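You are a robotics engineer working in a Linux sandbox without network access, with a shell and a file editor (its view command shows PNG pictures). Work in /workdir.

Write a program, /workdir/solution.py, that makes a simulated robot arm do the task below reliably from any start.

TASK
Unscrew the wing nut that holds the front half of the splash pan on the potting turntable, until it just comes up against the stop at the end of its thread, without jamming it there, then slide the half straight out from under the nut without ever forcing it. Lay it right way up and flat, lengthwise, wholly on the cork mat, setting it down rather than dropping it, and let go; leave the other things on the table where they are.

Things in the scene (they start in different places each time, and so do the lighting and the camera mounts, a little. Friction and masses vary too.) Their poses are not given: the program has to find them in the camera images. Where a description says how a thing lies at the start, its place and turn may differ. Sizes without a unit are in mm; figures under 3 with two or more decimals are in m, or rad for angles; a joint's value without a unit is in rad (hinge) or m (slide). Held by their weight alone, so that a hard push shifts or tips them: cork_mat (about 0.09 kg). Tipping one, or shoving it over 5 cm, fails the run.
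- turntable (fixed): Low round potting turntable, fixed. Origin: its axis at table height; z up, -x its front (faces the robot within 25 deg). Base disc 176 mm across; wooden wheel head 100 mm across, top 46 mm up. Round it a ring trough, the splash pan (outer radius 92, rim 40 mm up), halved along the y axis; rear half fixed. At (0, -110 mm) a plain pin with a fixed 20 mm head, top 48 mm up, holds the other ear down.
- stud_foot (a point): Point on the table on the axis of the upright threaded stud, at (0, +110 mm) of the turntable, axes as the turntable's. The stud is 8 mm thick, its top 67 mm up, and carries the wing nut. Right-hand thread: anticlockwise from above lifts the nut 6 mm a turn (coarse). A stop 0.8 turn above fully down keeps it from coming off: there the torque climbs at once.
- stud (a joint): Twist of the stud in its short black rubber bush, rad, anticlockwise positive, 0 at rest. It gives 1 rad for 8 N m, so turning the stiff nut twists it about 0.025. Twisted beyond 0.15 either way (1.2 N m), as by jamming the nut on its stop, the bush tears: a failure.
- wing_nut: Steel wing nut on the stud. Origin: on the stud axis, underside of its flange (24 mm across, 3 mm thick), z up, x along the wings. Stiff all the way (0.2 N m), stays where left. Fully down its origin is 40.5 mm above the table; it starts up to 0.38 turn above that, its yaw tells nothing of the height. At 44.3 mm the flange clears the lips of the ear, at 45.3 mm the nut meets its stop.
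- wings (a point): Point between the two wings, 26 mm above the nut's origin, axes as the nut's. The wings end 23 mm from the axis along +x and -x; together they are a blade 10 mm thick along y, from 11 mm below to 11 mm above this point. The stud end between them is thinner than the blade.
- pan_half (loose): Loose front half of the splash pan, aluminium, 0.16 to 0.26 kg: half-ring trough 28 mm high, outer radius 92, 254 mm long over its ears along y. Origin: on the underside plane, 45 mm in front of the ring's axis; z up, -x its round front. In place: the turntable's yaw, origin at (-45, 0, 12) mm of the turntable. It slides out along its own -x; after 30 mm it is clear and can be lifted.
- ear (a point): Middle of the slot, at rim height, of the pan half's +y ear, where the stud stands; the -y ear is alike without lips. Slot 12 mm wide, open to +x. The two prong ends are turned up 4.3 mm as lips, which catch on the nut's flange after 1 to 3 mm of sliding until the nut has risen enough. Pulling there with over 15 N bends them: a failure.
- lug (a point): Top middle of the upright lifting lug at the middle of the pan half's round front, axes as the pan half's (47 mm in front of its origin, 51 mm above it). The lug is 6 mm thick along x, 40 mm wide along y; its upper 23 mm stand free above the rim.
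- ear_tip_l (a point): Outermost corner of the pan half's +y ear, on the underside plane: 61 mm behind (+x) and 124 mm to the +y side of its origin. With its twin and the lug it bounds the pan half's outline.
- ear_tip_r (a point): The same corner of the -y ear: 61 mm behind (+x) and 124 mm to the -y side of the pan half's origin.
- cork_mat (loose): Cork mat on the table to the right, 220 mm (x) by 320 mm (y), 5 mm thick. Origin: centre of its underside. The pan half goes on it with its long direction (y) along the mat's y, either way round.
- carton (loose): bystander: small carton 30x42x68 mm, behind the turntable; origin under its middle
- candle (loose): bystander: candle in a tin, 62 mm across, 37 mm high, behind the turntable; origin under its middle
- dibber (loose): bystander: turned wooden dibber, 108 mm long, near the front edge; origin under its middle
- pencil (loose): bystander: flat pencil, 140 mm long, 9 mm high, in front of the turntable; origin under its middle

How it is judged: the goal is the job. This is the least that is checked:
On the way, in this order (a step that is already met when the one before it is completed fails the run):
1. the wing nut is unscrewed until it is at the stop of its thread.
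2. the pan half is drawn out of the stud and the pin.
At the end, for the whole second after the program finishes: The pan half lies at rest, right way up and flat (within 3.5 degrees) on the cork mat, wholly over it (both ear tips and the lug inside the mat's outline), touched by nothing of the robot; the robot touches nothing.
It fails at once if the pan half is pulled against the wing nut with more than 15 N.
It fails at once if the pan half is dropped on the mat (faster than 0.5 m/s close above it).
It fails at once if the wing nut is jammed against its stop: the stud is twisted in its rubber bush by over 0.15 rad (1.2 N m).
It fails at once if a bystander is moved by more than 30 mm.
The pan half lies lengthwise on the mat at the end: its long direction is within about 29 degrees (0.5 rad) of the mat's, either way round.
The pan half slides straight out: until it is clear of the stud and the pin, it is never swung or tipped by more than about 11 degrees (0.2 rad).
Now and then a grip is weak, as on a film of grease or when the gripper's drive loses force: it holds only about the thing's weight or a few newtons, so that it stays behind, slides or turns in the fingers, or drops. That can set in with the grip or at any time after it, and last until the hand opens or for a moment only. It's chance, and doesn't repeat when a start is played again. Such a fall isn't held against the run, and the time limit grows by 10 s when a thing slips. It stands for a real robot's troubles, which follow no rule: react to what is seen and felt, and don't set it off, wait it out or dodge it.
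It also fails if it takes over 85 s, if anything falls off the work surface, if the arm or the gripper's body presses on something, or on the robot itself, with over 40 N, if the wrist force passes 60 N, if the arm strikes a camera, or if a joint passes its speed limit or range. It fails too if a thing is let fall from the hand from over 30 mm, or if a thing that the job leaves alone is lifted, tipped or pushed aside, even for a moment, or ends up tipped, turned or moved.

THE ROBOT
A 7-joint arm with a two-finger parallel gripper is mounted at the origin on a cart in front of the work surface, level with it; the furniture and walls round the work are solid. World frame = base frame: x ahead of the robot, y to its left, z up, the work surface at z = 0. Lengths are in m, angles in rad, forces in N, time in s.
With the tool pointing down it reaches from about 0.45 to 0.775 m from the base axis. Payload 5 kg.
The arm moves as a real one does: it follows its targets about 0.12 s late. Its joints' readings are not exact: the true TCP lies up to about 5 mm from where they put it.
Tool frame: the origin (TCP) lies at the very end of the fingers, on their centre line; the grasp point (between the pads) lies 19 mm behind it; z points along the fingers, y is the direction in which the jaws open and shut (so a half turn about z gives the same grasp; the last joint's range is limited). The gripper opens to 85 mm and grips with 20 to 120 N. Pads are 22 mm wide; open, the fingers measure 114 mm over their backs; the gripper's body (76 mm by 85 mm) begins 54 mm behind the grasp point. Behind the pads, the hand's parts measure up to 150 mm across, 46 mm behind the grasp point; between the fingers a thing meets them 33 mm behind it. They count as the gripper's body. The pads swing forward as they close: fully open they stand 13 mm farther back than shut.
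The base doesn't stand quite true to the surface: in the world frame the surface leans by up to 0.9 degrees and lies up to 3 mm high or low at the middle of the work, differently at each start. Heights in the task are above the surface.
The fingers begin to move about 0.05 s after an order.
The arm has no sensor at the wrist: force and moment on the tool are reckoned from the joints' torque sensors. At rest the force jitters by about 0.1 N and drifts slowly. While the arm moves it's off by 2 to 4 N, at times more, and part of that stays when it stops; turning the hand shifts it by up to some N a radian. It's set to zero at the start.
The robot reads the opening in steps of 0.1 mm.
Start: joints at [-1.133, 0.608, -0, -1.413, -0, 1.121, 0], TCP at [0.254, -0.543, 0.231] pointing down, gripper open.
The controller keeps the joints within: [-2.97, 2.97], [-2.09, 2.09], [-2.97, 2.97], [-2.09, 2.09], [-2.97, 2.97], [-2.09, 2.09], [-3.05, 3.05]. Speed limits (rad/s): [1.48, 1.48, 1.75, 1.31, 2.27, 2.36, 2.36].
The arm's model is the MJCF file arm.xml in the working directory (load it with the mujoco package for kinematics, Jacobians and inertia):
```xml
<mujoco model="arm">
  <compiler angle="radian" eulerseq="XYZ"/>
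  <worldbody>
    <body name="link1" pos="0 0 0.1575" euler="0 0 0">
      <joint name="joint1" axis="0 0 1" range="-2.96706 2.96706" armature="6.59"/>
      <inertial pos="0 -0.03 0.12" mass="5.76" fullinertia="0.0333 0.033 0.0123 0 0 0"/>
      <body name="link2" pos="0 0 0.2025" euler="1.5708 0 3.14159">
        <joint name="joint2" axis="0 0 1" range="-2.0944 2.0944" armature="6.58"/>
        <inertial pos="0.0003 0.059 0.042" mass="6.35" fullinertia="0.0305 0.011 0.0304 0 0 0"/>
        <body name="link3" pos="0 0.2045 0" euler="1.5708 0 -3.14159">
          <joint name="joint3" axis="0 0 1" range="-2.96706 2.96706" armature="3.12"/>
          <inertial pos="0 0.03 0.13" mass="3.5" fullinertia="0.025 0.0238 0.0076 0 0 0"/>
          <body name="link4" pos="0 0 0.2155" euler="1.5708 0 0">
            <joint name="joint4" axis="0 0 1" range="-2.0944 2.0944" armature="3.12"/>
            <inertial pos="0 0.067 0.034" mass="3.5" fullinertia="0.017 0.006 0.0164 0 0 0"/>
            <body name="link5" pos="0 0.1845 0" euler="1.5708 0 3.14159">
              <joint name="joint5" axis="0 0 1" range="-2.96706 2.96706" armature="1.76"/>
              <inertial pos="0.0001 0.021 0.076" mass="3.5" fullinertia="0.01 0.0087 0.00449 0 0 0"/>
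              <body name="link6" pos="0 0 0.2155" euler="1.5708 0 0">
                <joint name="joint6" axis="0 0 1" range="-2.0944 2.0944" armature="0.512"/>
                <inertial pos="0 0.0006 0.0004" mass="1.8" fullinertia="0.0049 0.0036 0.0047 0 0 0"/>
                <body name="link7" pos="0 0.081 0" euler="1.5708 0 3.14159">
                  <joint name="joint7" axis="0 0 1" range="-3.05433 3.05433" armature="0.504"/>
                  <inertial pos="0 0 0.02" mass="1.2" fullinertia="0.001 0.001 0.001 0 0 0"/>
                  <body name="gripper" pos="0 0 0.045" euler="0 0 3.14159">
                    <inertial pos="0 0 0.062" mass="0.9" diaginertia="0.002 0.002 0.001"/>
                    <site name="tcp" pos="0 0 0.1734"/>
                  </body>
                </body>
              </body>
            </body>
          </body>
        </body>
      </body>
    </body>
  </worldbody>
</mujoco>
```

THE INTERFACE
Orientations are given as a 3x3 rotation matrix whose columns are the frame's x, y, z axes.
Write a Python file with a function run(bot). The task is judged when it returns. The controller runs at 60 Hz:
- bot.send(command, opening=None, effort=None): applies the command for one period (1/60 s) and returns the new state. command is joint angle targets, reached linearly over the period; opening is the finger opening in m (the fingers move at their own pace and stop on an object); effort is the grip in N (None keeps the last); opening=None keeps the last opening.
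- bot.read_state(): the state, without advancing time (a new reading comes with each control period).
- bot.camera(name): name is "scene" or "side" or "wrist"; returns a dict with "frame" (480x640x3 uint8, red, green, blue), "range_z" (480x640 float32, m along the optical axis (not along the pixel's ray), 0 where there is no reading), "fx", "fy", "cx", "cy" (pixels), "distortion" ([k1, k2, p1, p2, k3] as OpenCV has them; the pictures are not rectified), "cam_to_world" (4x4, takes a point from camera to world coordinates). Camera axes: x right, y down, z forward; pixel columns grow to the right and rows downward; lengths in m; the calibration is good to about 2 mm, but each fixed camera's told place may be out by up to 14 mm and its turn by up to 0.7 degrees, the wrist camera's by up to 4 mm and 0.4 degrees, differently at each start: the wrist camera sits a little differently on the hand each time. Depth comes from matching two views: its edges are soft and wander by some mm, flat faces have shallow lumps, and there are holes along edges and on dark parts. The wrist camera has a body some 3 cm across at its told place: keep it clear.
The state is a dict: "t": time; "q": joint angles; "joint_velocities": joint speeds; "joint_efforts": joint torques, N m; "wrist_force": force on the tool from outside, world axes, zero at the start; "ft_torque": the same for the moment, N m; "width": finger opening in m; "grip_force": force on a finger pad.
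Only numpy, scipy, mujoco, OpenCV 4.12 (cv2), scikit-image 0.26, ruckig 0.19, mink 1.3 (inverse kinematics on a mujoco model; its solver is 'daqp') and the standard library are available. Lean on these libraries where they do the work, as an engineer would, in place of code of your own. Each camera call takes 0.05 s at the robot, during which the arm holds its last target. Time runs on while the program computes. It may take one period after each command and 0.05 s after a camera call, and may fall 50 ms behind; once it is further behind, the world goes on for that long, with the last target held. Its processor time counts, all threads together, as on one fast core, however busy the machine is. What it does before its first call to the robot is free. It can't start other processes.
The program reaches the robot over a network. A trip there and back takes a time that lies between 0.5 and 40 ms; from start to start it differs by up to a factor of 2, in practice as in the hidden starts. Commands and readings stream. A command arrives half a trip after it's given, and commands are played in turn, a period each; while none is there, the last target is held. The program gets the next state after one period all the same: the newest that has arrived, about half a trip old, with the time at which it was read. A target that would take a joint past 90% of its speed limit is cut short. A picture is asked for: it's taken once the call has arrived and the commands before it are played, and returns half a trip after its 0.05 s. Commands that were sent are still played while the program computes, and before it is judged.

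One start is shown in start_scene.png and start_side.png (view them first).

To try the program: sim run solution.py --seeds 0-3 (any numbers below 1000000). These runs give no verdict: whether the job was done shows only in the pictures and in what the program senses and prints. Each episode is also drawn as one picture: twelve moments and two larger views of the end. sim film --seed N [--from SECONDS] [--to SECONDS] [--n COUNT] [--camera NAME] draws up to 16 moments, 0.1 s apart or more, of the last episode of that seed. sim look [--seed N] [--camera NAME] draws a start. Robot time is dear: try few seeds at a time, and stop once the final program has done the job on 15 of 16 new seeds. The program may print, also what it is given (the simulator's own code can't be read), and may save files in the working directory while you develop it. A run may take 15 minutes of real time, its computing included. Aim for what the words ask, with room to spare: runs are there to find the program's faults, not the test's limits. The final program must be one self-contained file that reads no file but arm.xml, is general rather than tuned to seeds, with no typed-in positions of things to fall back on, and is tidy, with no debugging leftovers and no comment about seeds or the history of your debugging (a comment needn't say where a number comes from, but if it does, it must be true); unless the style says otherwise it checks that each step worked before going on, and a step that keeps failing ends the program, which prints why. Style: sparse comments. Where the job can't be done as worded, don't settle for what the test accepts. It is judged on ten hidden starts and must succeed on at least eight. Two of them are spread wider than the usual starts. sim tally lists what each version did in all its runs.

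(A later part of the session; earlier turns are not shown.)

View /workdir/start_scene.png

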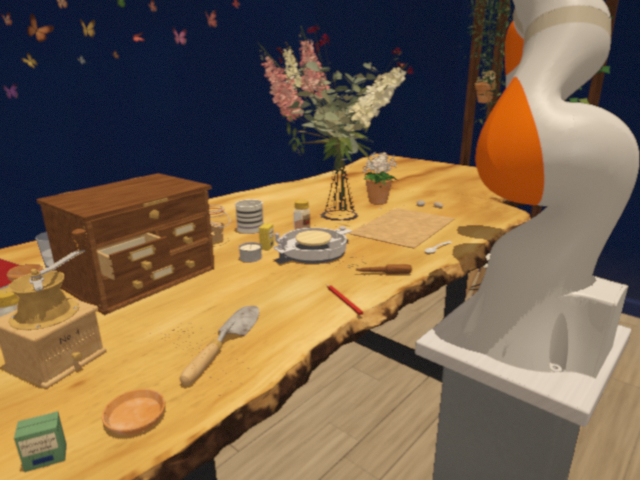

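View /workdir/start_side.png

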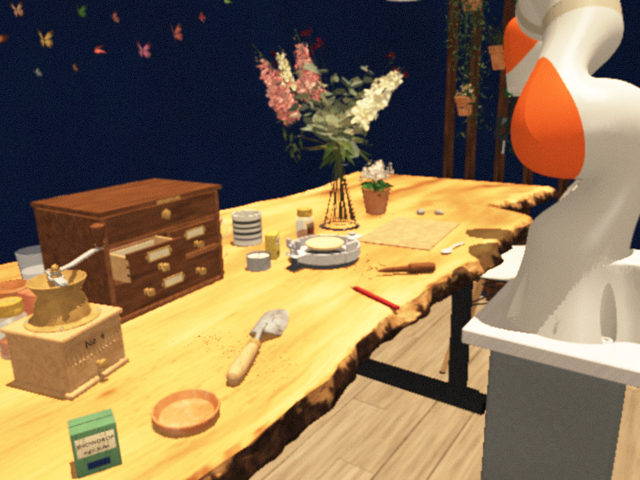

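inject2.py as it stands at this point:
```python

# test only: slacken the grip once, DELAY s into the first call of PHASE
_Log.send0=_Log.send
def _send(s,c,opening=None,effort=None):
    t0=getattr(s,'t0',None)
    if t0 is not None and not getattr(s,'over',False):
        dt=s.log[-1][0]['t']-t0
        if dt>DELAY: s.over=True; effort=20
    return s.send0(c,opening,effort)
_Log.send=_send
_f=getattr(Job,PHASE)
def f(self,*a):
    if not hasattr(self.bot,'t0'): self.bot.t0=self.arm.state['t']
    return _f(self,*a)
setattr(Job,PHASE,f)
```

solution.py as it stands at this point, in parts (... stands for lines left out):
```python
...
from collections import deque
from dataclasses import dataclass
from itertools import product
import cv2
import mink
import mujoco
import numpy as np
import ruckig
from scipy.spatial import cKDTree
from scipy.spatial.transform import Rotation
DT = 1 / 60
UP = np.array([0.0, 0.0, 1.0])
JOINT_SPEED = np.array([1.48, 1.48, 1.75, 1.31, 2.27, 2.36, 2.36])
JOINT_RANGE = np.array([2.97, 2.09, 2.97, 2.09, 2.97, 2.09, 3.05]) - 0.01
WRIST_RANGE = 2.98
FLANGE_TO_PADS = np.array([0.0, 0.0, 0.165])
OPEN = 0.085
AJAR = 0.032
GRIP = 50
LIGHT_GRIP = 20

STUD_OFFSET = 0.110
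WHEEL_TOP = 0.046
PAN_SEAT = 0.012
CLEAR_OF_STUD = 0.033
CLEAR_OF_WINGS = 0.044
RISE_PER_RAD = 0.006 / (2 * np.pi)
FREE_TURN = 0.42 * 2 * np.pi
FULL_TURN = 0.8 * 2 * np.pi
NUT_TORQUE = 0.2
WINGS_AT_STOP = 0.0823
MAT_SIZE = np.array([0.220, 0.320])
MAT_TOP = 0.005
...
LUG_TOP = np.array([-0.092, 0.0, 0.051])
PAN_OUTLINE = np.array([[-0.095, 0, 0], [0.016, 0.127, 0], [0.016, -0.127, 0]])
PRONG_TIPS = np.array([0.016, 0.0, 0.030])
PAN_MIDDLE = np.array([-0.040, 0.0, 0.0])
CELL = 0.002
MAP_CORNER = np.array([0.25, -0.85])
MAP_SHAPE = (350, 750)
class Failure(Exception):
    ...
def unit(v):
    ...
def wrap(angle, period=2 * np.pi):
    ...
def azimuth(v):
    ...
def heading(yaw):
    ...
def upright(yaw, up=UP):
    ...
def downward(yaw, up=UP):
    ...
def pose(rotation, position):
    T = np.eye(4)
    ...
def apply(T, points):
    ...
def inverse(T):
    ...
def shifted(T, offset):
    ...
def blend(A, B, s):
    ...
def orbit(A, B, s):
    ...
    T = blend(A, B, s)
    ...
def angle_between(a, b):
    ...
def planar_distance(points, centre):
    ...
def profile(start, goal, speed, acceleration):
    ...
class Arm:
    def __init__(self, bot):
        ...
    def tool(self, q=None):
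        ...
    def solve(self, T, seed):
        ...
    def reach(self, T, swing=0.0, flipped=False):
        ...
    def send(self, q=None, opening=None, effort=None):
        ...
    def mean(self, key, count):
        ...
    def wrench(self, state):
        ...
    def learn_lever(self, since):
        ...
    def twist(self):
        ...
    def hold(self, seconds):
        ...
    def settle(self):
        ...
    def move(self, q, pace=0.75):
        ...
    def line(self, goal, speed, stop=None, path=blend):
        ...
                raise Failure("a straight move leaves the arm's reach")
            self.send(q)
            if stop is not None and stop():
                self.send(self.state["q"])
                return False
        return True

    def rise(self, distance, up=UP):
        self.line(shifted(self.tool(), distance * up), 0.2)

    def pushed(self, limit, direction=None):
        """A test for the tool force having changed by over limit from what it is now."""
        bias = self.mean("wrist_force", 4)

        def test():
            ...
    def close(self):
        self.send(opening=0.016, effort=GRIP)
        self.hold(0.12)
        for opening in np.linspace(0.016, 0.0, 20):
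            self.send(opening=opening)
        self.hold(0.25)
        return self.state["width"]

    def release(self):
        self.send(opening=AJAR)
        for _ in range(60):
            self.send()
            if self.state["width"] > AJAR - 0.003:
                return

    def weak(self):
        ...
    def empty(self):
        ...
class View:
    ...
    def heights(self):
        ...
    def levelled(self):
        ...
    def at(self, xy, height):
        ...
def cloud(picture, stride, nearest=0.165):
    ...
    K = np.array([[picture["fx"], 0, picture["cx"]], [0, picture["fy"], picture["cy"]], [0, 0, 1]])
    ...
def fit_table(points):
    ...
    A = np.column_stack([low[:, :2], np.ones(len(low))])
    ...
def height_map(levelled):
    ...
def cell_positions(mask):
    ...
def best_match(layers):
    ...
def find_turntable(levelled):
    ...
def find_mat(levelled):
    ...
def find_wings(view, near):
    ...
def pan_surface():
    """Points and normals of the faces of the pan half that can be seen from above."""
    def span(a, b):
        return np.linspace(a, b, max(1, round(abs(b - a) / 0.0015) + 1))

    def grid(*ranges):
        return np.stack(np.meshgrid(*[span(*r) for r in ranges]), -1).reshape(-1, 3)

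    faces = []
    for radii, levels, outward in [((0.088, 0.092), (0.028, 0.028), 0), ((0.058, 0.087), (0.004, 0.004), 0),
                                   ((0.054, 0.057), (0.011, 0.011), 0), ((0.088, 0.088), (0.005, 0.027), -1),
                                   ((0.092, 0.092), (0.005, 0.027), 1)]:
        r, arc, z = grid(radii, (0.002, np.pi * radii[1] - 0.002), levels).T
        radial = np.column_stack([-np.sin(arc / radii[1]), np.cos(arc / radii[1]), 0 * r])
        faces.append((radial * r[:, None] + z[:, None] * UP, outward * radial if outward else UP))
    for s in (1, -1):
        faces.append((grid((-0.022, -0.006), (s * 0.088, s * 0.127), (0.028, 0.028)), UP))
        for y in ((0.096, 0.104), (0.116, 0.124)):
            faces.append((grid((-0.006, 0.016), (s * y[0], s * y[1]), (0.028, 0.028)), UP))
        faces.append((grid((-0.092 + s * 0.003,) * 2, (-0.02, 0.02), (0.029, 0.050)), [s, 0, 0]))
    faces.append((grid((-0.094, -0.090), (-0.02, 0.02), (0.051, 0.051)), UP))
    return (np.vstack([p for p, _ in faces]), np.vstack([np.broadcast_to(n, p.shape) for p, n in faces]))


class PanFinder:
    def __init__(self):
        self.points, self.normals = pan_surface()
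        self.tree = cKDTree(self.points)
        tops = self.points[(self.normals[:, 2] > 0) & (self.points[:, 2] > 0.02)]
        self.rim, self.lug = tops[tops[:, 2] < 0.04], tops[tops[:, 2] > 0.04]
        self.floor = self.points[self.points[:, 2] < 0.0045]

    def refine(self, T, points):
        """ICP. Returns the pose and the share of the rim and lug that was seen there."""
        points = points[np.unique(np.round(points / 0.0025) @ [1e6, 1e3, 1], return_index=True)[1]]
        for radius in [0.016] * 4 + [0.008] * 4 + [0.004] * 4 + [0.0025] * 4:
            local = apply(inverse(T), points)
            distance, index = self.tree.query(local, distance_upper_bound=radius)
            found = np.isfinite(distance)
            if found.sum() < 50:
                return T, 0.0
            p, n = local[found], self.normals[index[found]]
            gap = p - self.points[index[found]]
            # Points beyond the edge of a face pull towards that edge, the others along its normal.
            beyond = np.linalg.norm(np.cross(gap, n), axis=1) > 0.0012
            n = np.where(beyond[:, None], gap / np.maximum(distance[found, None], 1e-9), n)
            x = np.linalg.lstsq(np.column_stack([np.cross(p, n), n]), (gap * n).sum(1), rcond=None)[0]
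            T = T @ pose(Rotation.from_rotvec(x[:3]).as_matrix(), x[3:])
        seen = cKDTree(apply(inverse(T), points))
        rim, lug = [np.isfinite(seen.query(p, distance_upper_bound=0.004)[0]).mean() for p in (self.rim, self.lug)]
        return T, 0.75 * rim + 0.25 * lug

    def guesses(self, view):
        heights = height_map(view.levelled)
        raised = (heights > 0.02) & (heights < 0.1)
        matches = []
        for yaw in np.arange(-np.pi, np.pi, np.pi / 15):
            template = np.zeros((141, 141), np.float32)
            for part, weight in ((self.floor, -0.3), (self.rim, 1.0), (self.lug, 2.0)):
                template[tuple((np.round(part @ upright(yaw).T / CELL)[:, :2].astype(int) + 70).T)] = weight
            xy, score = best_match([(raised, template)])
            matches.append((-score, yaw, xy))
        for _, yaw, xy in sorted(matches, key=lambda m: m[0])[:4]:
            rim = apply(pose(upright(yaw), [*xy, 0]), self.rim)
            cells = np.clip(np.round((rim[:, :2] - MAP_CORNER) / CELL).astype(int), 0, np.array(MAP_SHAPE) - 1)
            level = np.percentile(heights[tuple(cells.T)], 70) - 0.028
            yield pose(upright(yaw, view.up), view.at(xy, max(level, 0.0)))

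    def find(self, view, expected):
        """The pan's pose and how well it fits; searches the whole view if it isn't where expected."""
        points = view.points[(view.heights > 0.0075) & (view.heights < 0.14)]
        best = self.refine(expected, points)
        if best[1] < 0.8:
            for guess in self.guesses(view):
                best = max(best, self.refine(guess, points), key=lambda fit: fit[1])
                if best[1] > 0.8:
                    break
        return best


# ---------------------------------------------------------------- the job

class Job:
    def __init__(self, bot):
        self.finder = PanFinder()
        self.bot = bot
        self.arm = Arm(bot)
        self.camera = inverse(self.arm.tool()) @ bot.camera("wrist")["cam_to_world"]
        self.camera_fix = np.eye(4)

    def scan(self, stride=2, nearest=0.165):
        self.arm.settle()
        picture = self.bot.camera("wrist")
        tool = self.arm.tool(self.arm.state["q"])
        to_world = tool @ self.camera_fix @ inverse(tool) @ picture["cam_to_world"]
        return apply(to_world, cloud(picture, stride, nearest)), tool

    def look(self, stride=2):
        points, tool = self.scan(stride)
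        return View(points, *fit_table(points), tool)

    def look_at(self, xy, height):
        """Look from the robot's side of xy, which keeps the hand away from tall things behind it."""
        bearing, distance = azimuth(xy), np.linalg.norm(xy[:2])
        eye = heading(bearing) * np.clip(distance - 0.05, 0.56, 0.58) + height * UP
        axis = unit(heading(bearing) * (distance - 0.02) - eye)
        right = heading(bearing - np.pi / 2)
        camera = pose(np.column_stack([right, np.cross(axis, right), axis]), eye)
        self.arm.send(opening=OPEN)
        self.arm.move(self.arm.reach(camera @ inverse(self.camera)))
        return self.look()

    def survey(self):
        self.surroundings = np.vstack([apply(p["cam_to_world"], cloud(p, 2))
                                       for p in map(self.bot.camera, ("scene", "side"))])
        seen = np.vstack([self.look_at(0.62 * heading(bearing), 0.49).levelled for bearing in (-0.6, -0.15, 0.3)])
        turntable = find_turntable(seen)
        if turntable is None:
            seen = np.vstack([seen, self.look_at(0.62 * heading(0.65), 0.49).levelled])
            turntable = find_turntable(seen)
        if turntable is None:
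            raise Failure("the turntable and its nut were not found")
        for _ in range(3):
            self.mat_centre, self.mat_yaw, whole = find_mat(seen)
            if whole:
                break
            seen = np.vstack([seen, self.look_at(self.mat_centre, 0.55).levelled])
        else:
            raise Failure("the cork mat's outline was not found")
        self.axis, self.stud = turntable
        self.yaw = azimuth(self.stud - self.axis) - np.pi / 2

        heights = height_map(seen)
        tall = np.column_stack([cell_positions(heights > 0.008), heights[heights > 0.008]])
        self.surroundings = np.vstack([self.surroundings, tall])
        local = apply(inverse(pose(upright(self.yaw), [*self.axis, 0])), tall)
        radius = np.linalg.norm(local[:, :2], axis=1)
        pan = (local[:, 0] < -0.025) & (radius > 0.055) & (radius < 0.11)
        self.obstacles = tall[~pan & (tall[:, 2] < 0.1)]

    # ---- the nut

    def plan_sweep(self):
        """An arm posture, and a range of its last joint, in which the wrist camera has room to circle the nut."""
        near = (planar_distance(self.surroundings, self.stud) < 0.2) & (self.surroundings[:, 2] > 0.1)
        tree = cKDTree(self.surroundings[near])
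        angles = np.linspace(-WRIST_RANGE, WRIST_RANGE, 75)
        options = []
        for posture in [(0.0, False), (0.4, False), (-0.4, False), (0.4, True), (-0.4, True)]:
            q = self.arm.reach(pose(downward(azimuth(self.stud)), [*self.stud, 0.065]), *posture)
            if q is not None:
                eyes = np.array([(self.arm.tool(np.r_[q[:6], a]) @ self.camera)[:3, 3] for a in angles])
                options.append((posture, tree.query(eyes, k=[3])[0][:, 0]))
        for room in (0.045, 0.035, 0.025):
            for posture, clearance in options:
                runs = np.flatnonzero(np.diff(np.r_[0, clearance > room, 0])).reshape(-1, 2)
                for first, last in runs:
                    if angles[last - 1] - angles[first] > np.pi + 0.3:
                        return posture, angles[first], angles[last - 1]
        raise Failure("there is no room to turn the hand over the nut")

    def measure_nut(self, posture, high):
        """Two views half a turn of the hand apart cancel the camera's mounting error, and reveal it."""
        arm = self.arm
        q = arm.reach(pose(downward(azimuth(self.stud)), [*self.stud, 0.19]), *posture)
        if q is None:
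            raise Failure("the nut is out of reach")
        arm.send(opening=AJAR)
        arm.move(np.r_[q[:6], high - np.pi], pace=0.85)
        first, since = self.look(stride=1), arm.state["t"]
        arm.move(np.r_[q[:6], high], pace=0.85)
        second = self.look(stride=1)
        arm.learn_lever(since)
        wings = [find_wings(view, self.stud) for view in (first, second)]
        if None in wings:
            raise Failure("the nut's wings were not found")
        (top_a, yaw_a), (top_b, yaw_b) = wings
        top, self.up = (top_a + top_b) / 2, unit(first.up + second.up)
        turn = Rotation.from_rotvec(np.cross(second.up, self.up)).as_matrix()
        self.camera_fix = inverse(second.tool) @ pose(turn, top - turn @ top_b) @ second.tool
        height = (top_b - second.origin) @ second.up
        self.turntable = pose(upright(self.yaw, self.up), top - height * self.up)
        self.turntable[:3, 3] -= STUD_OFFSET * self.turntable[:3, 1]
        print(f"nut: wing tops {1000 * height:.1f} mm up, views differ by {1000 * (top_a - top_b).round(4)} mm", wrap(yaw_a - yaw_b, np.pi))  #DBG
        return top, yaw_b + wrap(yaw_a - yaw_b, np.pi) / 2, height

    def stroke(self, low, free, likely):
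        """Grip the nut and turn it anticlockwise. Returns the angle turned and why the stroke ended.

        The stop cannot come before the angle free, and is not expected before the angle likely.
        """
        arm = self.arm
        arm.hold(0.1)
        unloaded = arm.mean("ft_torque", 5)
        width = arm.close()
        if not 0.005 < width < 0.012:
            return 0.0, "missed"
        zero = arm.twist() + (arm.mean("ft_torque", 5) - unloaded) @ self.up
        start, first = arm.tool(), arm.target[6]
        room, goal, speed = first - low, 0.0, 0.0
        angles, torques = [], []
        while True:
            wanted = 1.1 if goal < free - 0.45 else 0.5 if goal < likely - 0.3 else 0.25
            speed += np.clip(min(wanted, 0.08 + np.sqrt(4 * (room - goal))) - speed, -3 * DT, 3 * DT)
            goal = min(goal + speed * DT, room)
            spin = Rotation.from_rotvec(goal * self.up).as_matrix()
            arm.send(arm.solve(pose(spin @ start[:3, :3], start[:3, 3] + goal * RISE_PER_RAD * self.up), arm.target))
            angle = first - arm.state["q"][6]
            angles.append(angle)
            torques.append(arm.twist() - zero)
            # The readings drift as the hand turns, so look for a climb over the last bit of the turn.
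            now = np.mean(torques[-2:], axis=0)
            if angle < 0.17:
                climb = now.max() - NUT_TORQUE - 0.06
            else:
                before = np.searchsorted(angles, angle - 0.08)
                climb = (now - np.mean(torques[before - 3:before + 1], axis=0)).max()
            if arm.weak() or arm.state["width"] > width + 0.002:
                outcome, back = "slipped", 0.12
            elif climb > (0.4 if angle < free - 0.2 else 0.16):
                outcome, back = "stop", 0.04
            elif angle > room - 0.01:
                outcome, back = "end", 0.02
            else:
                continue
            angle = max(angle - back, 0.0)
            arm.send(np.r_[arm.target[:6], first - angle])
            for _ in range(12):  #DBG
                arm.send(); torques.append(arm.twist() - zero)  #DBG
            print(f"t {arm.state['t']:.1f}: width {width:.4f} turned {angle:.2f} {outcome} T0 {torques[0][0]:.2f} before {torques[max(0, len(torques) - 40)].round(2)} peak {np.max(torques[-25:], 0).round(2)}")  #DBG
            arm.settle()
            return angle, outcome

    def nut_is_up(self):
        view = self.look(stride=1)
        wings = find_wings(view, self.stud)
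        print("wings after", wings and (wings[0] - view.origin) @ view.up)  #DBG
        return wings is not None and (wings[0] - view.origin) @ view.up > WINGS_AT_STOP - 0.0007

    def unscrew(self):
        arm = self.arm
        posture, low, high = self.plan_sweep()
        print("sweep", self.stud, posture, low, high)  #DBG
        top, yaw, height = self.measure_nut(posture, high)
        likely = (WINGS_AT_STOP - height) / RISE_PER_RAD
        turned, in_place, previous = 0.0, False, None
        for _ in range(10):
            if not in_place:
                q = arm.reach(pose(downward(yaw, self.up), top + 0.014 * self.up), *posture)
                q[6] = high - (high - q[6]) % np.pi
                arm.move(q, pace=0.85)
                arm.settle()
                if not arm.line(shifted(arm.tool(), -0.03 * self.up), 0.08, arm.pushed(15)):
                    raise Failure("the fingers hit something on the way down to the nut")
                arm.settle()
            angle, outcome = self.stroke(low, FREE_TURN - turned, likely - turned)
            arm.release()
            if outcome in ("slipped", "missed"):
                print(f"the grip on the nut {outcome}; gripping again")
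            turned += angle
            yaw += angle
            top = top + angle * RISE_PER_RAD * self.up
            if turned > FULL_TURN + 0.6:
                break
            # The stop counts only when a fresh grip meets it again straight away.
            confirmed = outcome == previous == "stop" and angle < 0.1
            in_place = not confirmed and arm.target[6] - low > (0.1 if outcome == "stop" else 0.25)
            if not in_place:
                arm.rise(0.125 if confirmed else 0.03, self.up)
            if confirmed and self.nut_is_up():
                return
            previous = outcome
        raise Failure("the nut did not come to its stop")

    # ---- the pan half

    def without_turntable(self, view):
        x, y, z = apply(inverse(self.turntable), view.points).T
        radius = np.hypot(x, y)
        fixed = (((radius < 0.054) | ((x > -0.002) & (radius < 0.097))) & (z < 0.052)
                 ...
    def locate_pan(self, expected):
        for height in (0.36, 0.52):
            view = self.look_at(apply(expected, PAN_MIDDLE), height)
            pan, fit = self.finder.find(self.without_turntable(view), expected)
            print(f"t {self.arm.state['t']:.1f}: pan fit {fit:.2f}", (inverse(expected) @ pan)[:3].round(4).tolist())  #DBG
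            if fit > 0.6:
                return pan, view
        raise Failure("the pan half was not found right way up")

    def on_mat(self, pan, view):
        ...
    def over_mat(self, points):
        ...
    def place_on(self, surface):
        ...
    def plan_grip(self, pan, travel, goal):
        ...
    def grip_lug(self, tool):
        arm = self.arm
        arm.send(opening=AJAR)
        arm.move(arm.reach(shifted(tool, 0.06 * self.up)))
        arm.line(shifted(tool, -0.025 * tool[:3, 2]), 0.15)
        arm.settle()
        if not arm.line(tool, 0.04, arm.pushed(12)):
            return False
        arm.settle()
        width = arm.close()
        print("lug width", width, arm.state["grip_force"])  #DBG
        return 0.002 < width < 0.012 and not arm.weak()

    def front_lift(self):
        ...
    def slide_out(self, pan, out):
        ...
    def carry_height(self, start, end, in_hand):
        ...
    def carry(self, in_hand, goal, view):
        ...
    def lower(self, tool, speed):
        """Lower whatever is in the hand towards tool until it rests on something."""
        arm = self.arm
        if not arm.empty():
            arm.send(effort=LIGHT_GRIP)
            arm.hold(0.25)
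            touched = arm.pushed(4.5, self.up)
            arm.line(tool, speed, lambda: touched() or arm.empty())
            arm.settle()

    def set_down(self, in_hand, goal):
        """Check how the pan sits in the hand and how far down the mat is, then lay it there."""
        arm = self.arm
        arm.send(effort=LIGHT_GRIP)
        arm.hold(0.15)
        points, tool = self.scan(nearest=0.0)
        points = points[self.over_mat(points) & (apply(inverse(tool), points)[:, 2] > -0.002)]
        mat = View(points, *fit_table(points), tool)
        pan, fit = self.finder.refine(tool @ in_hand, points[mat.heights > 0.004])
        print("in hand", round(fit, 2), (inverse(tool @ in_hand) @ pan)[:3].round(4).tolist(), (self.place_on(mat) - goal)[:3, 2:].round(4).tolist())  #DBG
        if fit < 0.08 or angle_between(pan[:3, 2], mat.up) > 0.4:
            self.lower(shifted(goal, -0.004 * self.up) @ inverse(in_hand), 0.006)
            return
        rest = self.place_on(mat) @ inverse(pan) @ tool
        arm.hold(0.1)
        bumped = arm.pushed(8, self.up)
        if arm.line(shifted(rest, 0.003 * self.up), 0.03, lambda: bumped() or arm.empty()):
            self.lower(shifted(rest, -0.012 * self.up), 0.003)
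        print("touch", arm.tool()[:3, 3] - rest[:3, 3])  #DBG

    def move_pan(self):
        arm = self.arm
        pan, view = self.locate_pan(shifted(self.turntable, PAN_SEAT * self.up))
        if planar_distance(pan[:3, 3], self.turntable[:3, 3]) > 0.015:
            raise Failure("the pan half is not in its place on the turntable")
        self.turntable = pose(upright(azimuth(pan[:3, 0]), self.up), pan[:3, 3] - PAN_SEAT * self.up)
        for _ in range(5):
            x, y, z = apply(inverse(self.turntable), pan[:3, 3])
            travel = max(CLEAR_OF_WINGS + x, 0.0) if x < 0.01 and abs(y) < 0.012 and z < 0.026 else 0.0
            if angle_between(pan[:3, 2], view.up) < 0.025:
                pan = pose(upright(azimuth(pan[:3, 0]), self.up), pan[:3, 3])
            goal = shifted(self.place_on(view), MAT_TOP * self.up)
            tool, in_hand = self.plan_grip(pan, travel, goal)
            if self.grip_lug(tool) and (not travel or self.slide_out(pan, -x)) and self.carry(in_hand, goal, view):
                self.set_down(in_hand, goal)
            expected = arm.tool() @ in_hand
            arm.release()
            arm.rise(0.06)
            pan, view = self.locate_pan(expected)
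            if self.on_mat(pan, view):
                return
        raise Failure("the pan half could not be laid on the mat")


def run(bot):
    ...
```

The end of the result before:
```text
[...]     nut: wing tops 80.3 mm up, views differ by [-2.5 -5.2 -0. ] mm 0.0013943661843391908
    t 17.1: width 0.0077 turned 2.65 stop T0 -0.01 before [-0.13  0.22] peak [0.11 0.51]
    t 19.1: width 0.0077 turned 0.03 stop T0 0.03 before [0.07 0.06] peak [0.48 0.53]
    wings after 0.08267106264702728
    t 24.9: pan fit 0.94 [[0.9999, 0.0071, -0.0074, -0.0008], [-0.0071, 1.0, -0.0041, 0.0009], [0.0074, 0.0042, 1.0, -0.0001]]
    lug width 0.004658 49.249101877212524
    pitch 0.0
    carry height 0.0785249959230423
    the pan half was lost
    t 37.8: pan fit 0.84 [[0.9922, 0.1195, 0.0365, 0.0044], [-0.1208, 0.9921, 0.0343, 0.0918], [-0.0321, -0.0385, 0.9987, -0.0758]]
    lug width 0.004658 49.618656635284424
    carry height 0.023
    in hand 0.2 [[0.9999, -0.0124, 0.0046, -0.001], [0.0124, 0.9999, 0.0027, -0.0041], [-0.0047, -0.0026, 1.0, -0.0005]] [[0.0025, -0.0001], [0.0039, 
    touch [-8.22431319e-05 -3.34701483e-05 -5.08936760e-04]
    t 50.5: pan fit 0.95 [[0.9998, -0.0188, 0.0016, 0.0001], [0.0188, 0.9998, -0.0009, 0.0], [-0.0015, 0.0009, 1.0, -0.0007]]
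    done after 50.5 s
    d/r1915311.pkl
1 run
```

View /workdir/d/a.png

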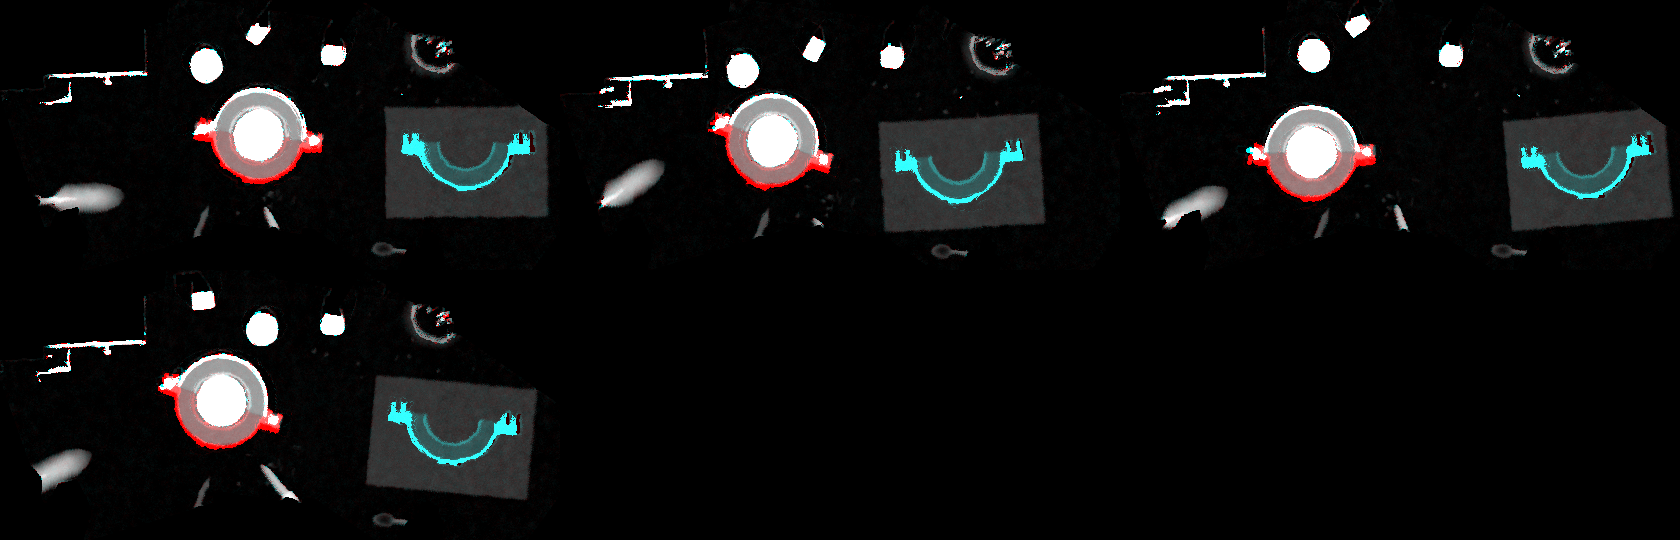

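```bash
cd /workdir; python plot.py d/r1900991.pkl 26 47 d/b.png [0,0,0]; cat > off6.py <<'E'
import pickle,glob,sys
from solution import *
m=mujoco.MjModel.from_xml_path('arm.xml');d=mujoco.MjData(m)
for f in sorted(glob.glob('d/r*.pkl'))[-13:]:
    log,pics=pickle.load(open(f,'rb'))
    P=np.vstack([apply(c['cam_to_world'],cloud(c,2)) for n,s,c in pics[1:3]]);P=P[(P[:,2]>.12)&(P[:,0]>.55)&(P[:,1]<0)]
    T=cKDTree(P);best=[]
    for s,c,o in log[::5]:
        d.qpos[:]=s['q'];mujoco.mj_kinematics(m,d);R=d.site_xmat[0].reshape(3,3)
        best.append([T.query(p,k=3)[0][-1] for p in (d.body('link6').xpos,d.body('gripper').xpos,d.site_xpos[0]+R@[.08,.023,-.143])])
    print(f,np.min(best,0).round(3))
E
python off6.py; sim film --seed 19 --from 26 --to 29.05 --n 8 --camera side
```

View /workdir/d/b.png

```text
d/r1863661.pkl [0.142 0.167 0.117]
d/r1872078.pkl [0.141 0.167 0.117]
d/r1878105.pkl [0.174 0.191 0.15 ]
d/r1878401.pkl [0.185 0.172 0.176]
d/r1879442.pkl [0.167 0.179 0.135]
d/r1879543.pkl [0.208 0.211 0.165]
d/r1885280.pkl [0.177 0.208 0.151]
d/r1885941.pkl [0.202 0.193 0.153]
d/r1886203.pkl [0.253 0.23  0.2  ]
d/r1886376.pkl [0.172 0.204 0.156]
d/r1900991.pkl [0.238 0.228 0.173]
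d/r1909615.pkl [0.162 0.19  0.151]
d/r1915311.pkl [0.188 0.188 0.153]
picture: /workdir/pics/part_3_19.png
```

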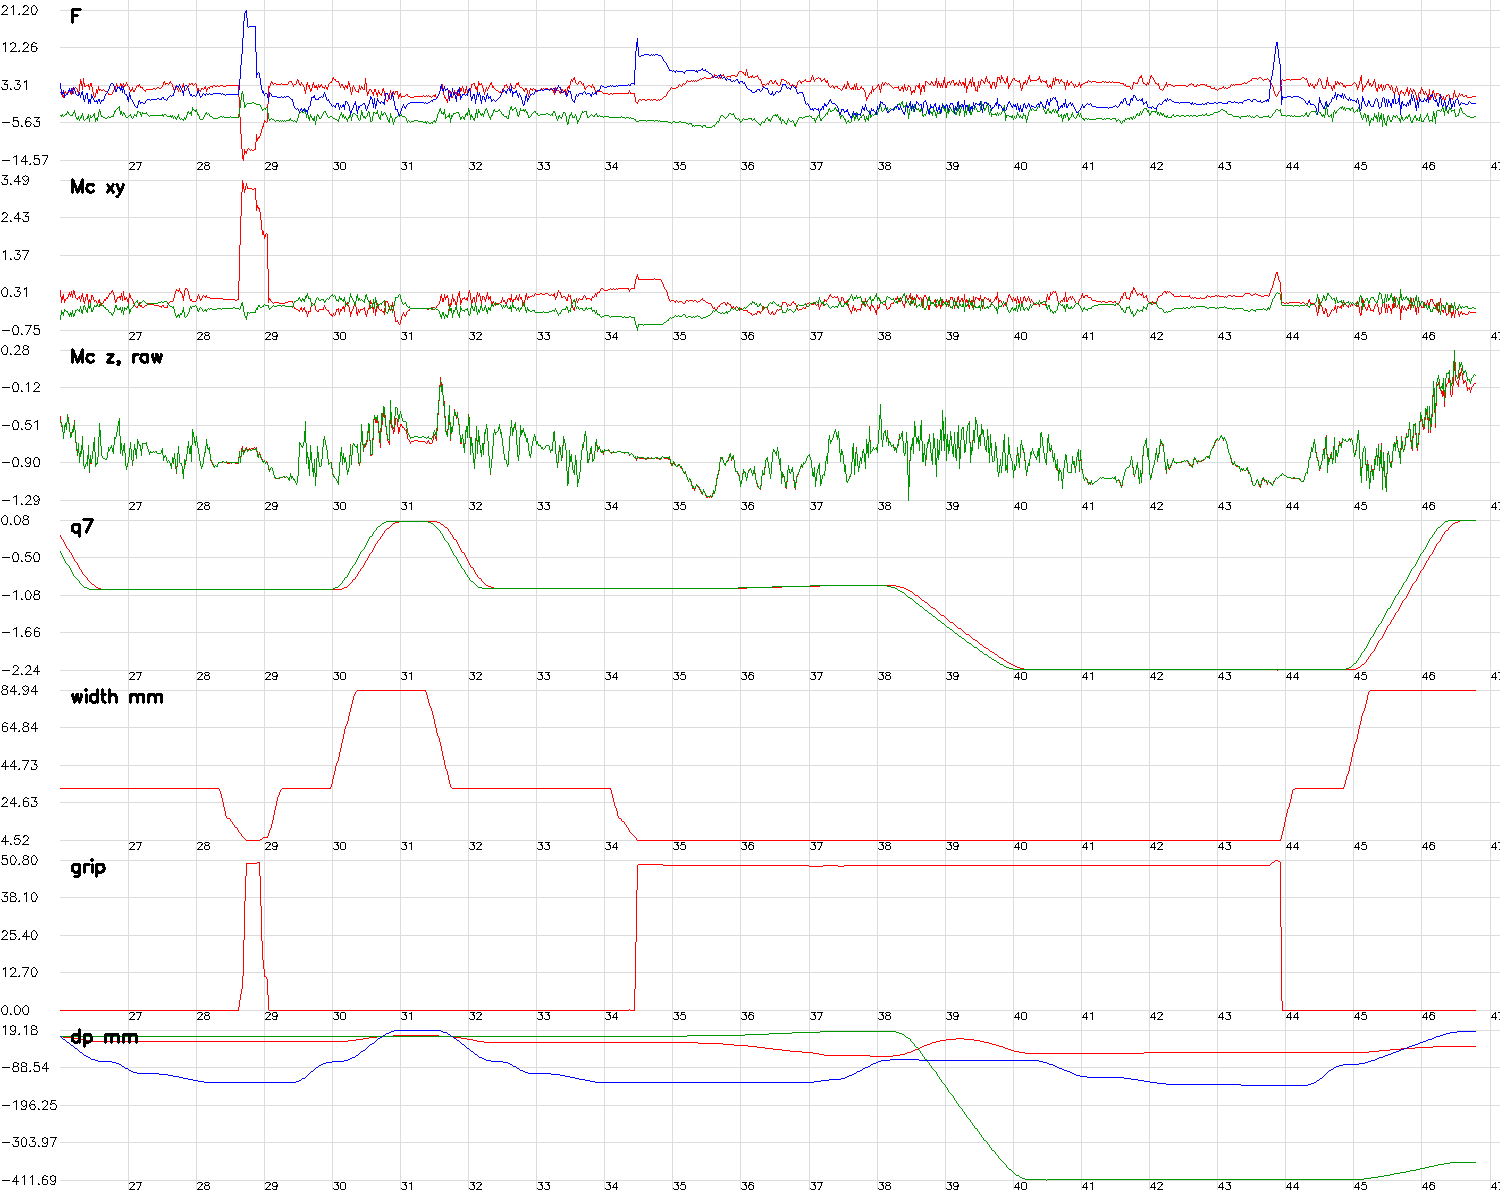

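```bash
cd /workdir; cat > replay.py <<'E'
import pickle,sys,time,io,contextlib
from solution import *
np.set_printoptions(precision=4,suppress=True,linewidth=200)
class B:
    def __init__(s,f): s.log,s.pics=pickle.load(open(f,'rb'));s.i=0;s.j=0
    def read_state(s): return s.log[0][0]
    def send(s,*a): s.i+=1;return s.log[min(s.i,len(s.log))-1][0]
    def camera(s,n):
        s.j+=1;return s.pics[s.j-1][2]
def views(f):
    b=B(f);J=Job(b)
    J.arm.move=lambda *a,**k:None
    def settle(): J.arm.state=b.pics[b.j][1]
    J.arm.settle=settle;J.arm.learn_lever=lambda s:None;J.arm.send=lambda *a,**k:None
    with contextlib.redirect_stdout(io.StringIO()):
        J.survey();p,lo,hi=J.plan_sweep();J.measure_nut(p,hi);J.look(1)
    return J,J.look()
if __name__=='__main__':
    import glob
    ims=[]
    for f in sorted(glob.glob('d/r*.pkl'))[-13:]:
        J,v=views(f);E=shifted(J.turntable,PAN_SEAT*J.up);w=J.without_turntable(v)
        pts=w.points[(w.heights>.0075)&(w.heights<.14)];out=[]
        for dx in (0,-.005,.005):
            T,fit=J.finder.refine(shifted(E,dx*E[:3,0]),pts);out+=[(inverse(E)@T)[0,3]*1e3,fit]
        x,y,z=apply(inverse(J.turntable),v.points).T;k=(abs(z-.046)<.002)&(np.hypot(x,y)<.06)
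        print(f,np.round(out,2),'wheel',(np.percentile(x[k],.1)+np.percentile(x[k],99.9))*500,np.percentile(x[k],[.1,99.9]))
        if '1900991' in f or '1909615' in f:
            T,_=J.finder.refine(E,pts);l=apply(inverse(T),pts);im=np.zeros((600,1100,3),np.uint8)
            for p in J.finder.rim: im[int(100-p[0]*4000),int(550-p[1]*4000)]=255
            for p in l[(abs(l[:,1])<.135)&(l[:,0]>-.12)&(l[:,0]<.024)]: cv2.circle(im,(int(550-p[1]*4000),int(100-p[0]*4000)),1,(0,0,255) if p[2]>.025 else (0,160,0) if p[2]>.007 else (160,0,0),-1)
            ims.append(im)
    cv2.imwrite('d/a.png',np.vstack(ims))
E
python replay.py
```

View /workdir/d/a.png

```text
d/r1863661.pkl [-1.17  0.94 -1.18  0.94  3.1   0.8 ] wheel -0.6425655676462229 [-0.0484  0.0471]
d/r1872078.pkl [-1.08  0.93 -1.09  0.94  1.43  0.89] wheel -0.5687874171475746 [-0.0484  0.0472]
d/r1878105.pkl [-1.97  0.91 -1.97  0.91  2.37  0.76] wheel -1.0693445976010656 [-0.0482  0.0461]
d/r1878401.pkl [-0.88  0.93 -0.88  0.92  3.5   0.8 ] wheel 0.3417000620875091 [-0.0475  0.0482]
d/r1879442.pkl [-1.4   0.93 -1.4   0.94  2.52  0.8 ] wheel -0.9675571152544526 [-0.0487  0.0467]
d/r1879543.pkl [-2.82  0.94 -2.75  0.94 -2.85  0.94] wheel -2.2680166910124533 [-0.0501  0.0455]
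d/r1885280.pkl [ 0.02  0.77 -4.22  0.91  0.03  0.77] wheel -3.7292532164058985 [-0.0509  0.0434]
d/r1885941.pkl [1.22 0.9  1.23 0.9  1.23 0.9 ] wheel 1.1070710568363875 [-0.0463  0.0485]
d/r1886203.pkl [-0.95  0.92 -0.95  0.92  3.65  0.77] wheel -0.4747139582472991 [-0.0481  0.0472]
d/r1886376.pkl [-1.62  0.93 -1.62  0.93  1.38  0.85] wheel -1.6585429667238736 [-0.0488  0.0455]
d/r1900991.pkl [ 0.2   0.81 -3.31  0.93  0.2   0.81] wheel -3.189542961476138 [-0.0506  0.0442]
d/r1909615.pkl [-2.7   0.93 -2.68  0.93  1.65  0.8 ] wheel -2.3825348638822734 [-0.0505  0.0458]
d/r1915311.pkl [-0.83  0.94 -0.82  0.94 -0.82  0.94] wheel -1.0526380407656564 [-0.0488  0.0467]
```

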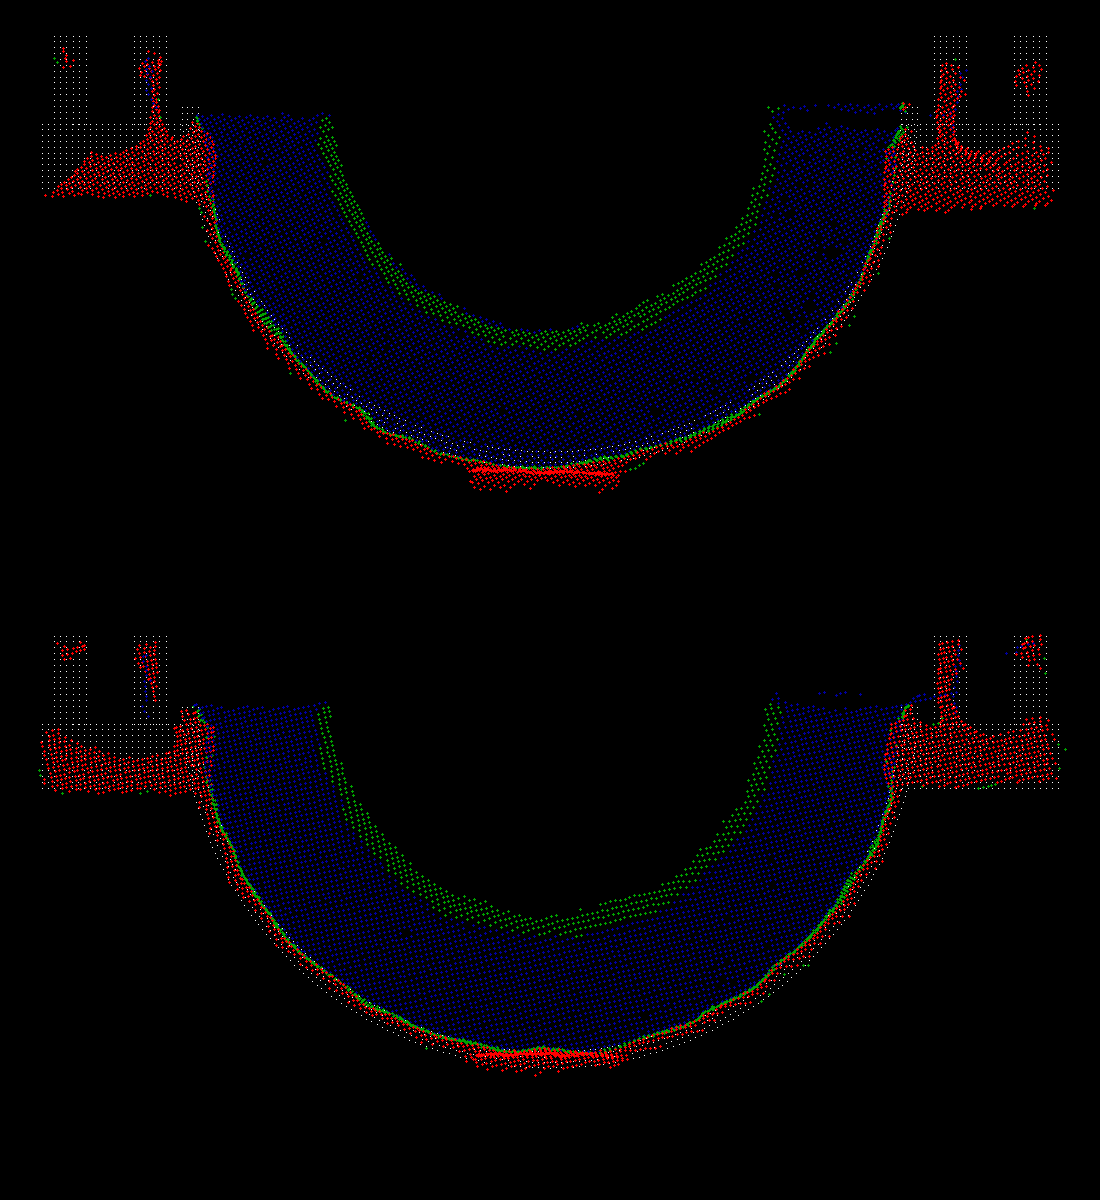

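```bash
cd /workdir; python - <<'E'
exec(open('ed.py').read())
rep("        self.tree = cKDTree(self.points)\n","")
rep("def refine(self, T, points):","def refine(self, T, points, eye):")
rep('''"""ICP. Returns the pose and the share of the rim and lug that was seen there."""
''','''"""ICP on the faces turned to the eye. Returns the pose and the share of the rim and lug seen there."""
        facing = ((apply(inverse(T), eye) - self.points) * self.normals).sum(1) > 0
        model, normals = self.points[facing], self.normals[facing]
        tree = cKDTree(model)
''')
rep("self.tree.query(local","tree.query(local")
rep("p, n = local[found], self.normals[index[found]]\n            gap = p - self.points[index[found]]","p, n = local[found], normals[index[found]]\n            gap = p - model[index[found]]")
rep("def find(self, view, expected):","def find(self, view, expected, eye):")
rep("self.refine(expected, points)","self.refine(expected, points, eye)")
rep("self.refine(guess, points)","self.refine(guess, points, eye)")
rep("self.without_turntable(view), expected)","self.without_turntable(view), expected, (view.tool @ self.camera)[:3, 3])")
rep("points[mat.heights > 0.004])","points[mat.heights > 0.004], (tool @ self.camera)[:3, 3])")
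s=s.replace("arm.send(effort=LIGHT_GRIP)","arm.send(opening=0.0, effort=LIGHT_GRIP)")
# nut approach
rep("AJAR = 0.032\n","AJAR = 0.032\nNUT_GAP = 0.022\nHAND_RADIUS = 0.07\nHOVER = 0.2\n")
rep("""    def release(self):
        self.send(opening=AJAR)""","""    def release(self, opening):
        self.send(opening=opening)""")
rep('self.state["width"] > AJAR - 0.003','self.state["width"] > opening - 0.003')
rep("""    def rise(self, distance, up=UP):
        self.line(shifted(self.tool(), distance * up), 0.2)
""","""    def shift(self, offset):
        if np.any(offset):
            self.line(shifted(self.tool(), offset), 0.2)
""")
rep("            arm.release()\n            arm.rise(0.06)","            arm.release(AJAR)\n            arm.shift(0.06 * UP)")
rep("""        near = (planar_distance(self.surroundings, self.stud) < 0.2) & (self.surroundings[:, 2] > 0.1)
        tree = cKDTree(self.surroundings[near])
""","""        tree = cKDTree(tall)
""")
rep("def plan_sweep(self):","def plan_sweep(self, tall):")
rep("    def measure_nut(",'''    def sidestep(self, tall):
        """Offset from the stud at which the hand can rise, sink and turn well clear of tall things."""
        if len(tall) < 10:
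            return np.zeros(3)
        away = np.append(self.stud - tall[np.argsort(planar_distance(tall, self.stud))[:10], :2].mean(0), 0.0)
        return unit(away) * np.clip(HAND_RADIUS + 0.025 - np.linalg.norm(away), 0.0, 0.04)

    def measure_nut(''')
rep("[*self.stud, 0.19]","[*self.stud, HOVER]")
rep("arm.send(opening=AJAR)\n        arm.move(np.r_","arm.send(opening=NUT_GAP)\n        arm.move(np.r_")
between("    def unscrew(","    # ---- the pan half",'''    def straddle_nut(self, top, yaw, posture, high, aside):
        arm = self.arm
        q = arm.reach(pose(downward(yaw, self.up), top + 0.014 * self.up + aside), *posture)
        if q is None:
            raise Failure("the nut is out of reach")
        q[6] = high - (high - q[6]) % np.pi
        arm.shift(aside)
        arm.move(q, pace=0.85)
        arm.shift(-aside)
        arm.settle()
        if not arm.line(shifted(arm.tool(), -0.03 * self.up), 0.08, arm.pushed(15)):
            raise Failure("the fingers hit something on the way down to the nut")
        arm.settle()

    def unscrew(self):
        arm = self.arm
        tall = self.surroundings[(planar_distance(self.surroundings, self.stud) < 0.2) & (self.surroundings[:, 2] > 0.1)]
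        posture, low, high = self.plan_sweep(tall)
        aside = self.sidestep(tall)
        print("sweep", self.stud, posture, low, high, aside)  #DBG
        top, yaw, height = self.measure_nut(posture, high)
        likely = (WINGS_AT_STOP - height) / RISE_PER_RAD
        turned, in_place, previous = 0.0, False, None
        for _ in range(10):
            if not in_place:
                self.straddle_nut(top + turned * RISE_PER_RAD * self.up, yaw + turned, posture, high, aside)
            angle, outcome = self.stroke(low, FREE_TURN - turned, likely - turned)
            arm.release(NUT_GAP)
            if outcome in ("slipped", "missed"):
                print(f"the grip on the nut {outcome}; gripping again")
            turned += angle
            if turned > FULL_TURN + 0.6:
                break
            # The stop counts only when a fresh grip meets it again straight away.
            confirmed = outcome == previous == "stop" and angle < 0.1
            in_place = not confirmed and arm.target[6] - low > (0.1 if outcome == "stop" else 0.25)
            if not in_place:
                arm.shift(0.03 * self.up)
            if confirmed:
                for offset in (aside, (HOVER - arm.tool()[2, 3]) * self.up, -aside):
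                    arm.shift(offset)
                if self.nut_is_up():
                    return
            previous = outcome
        raise Failure("the nut did not come to its stop")

''')
save()
r=open('replay.py').read()
r=r.replace("J.plan_sweep();","J.plan_sweep(J.surroundings[:0]);").replace("pts);","pts,(v.tool@J.camera)[:3,3]);").replace("(0,-.005,.005)","(0,-.007,.007)")
open('replay.py','w').write(r)
E
python replay.py | cut -c1-90; sed -i 's/s.over=True; effort=20/s.over=True; effort=20; opening=0.0/' inject2.py
inj(){ (cat solution.py wrap_tail.py; echo "PHASE='$2';DELAY=$3"; cat inject2.py) > devi.py; sim run devi.py --seeds $1 | grep -v "drawn\|lever" | cut -c1-150; }
inj 19 stroke 2.0; inj 7 carry 0.45
```

```text
d/r1863661.pkl [-1.19  0.94 -1.2   0.94 -1.2   0.95] wheel -0.6425655676462229 [-0.0484  0
d/r1872078.pkl [-1.1   0.93 -1.08  0.94 -1.09  0.92] wheel -0.5687874171475746 [-0.0484  0
d/r1878105.pkl [-2.01  0.91 -2.    0.91 -2.01  0.91] wheel -1.0693445976010656 [-0.0482  0
d/r1878401.pkl [-0.9   0.92 -0.89  0.92 -0.9   0.92] wheel 0.3417000620875091 [-0.0475  0.
d/r1879442.pkl [-1.41  0.94 -1.41  0.94 -1.41  0.95] wheel -0.9675571152544526 [-0.0487  0
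d/r1879543.pkl [-2.91  0.93 -2.91  0.93 -2.82  0.93] wheel -2.2680166910124533 [-0.0501  0
d/r1885280.pkl [-4.25  0.91 -4.25  0.91 -4.25  0.91] wheel -3.7292532164058985 [-0.0509  0
d/r1885941.pkl [1.2  0.89 1.19 0.9  1.18 0.9 ] wheel 1.1070710568363875 [-0.0463  0.0485]
d/r1886203.pkl [-0.95  0.92 -0.97  0.92 -0.98  0.92] wheel -0.4747139582472991 [-0.0481  0
d/r1886376.pkl [-1.64  0.93 -1.66  0.93 -1.66  0.93] wheel -1.6585429667238736 [-0.0488  0
d/r1900991.pkl [-3.33  0.93 -3.34  0.93 -3.35  0.93] wheel -3.189542961476138 [-0.0506  0.
seed 19: ran (58.82 s, 0.2 s of it while the program computed)
  peaks (forces smoothed over 0.04 s; joint_speed as a share of its limit): {'wrist_N': 9.08, 'joint_speed': 0.85}
  printed:
    sweep [0.633 0.223] (0.4, True) -2.416216216216216 1.852432432432432 [-0.03528994 -0.01426338  0.        ]
    nut: wing tops 78.6 mm up, views differ by [ 3.8 -0.7  0.3] mm -0.000998792123123593
    t 17.6: width 0.0078 turned 2.54 end T0 -0.08 before [0.08 0.22] peak [0.1  0.24]
    t 28.0: width 0.0078 turned 1.52 stop T0 0.03 before [0.13 0.21] peak [0.37 0.45]
    t 29.8: width 0.0078 turned 0.02 stop T0 0.11 before [0.11 0.11] peak [0.52 0.51]
    wings after 0.0827742949055035
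    t 37.0: pan fit 0.92 [[0.9998, 0.0173, -0.006, -0.0015], [-0.0173, 0.9998, -0.0066, -0.0002], [0.0059, 0.0067, 1.0, -0.0003]]
    lug width 0.004658 49.288442730903625
    pitch 0.0
    carry height 0.07686163145303726
    in hand 0.2 [[0.9998, 0.0171, 0.0044, -0.0003], [-0.0171, 0.9998, -0.0052, -0.0016], [-0.0045, 0.0051, 1.0, -0.0011]] [[0.0018, 0.0001], [0.0089, 
    touch [-7.02861387e-05 -8.23112324e-06 -6.05952159e-04]
    t 53.9: pan fit 0.96 [[1.0, -0.0049, -0.0019, -0.0004], [0.0049, 0.9999, -0.0113, 0.0025], [0.0019, 0.0113, 0.9999, -0.0009]]
    done after 53.9 s
    d/r1933436.pkl
1 run
seed 7: ran (62.11 s, 0.4 s of it while the program computed)
  peaks (forces smoothed over 0.04 s; joint_speed as a share of its limit): {'wrist_N': 10.52, 'joint_speed': 0.85}
  printed:
    sweep [0.664 0.148] (0.0, False) -0.7248648648648648 2.98 [-0.00665246 -0.01579584  0.        ]
    nut: wing tops 78.4 mm up, views differ by [0.1 1.4 0.1] mm 0.00165372168778255
    t 14.2: width 0.0073 turned 1.18 end T0 0.06 before [0.38 0.16] peak [0.4  0.14]
    t 26.4: width 0.0073 turned 3.14 end T0 0.08 before [ 0.69 -0.16] peak [ 0.7  -0.15]
    t 33.7: width 0.0073 turned 0.11 stop T0 0.03 before [0.19 0.17] peak [0.53 0.47]
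    t 35.5: width 0.0073 turned 0.00 stop T0 0.26 before [0.26 0.26] peak [0.53 0.49]
    wings after 0.0826516558030711
    t 40.3: pan fit 0.91 [[0.9997, 0.0242, -0.004, -0.0034], [-0.0242, 0.9997, -0.0022, -0.0006], [0.0039, 0.0023, 1.0, -0.0004]]
    lug width 0.004658 49.29008960723877
    pitch 0.0
    carry height 0.07611286300420761
    in hand 0.2 [[0.9998, -0.0192, 0.0058, -0.0005], [0.0192, 0.9998, 0.0001, -0.0025], [-0.0058, 0.0, 1.0, -0.0008]] [[0.0026, 0.0001], [0.0057, 0.00
    touch [-6.79011949e-05  3.91764582e-05 -5.53927707e-04]
    t 57.1: pan fit 0.95 [[1.0, 0.0061, 0.0007, -0.0008], [-0.0061, 1.0, -0.0022, 0.001], [-0.0008, 0.0022, 1.0, -0.0006]]
    done after 57.1 s
    d/r1939984.pkl
1 run
Traceback (most recent call last):
  File "/workdir/replay.py", line 29, in <module>
    T,_=J.finder.refine(E,pts,(v.tool@J.camera)[:3,3]);l=apply(inverse(T),pts,(v.tool@J.camera)[:3,3]);im=np.zeros((600,1100,3),np.uint8)
                                                         ~~~~~^^^^^^^^^^^^^^^^^^^^^^^^^^^^^^^^^^^^^^^^
TypeError: apply() takes 2 positional arguments but 3 were given
```

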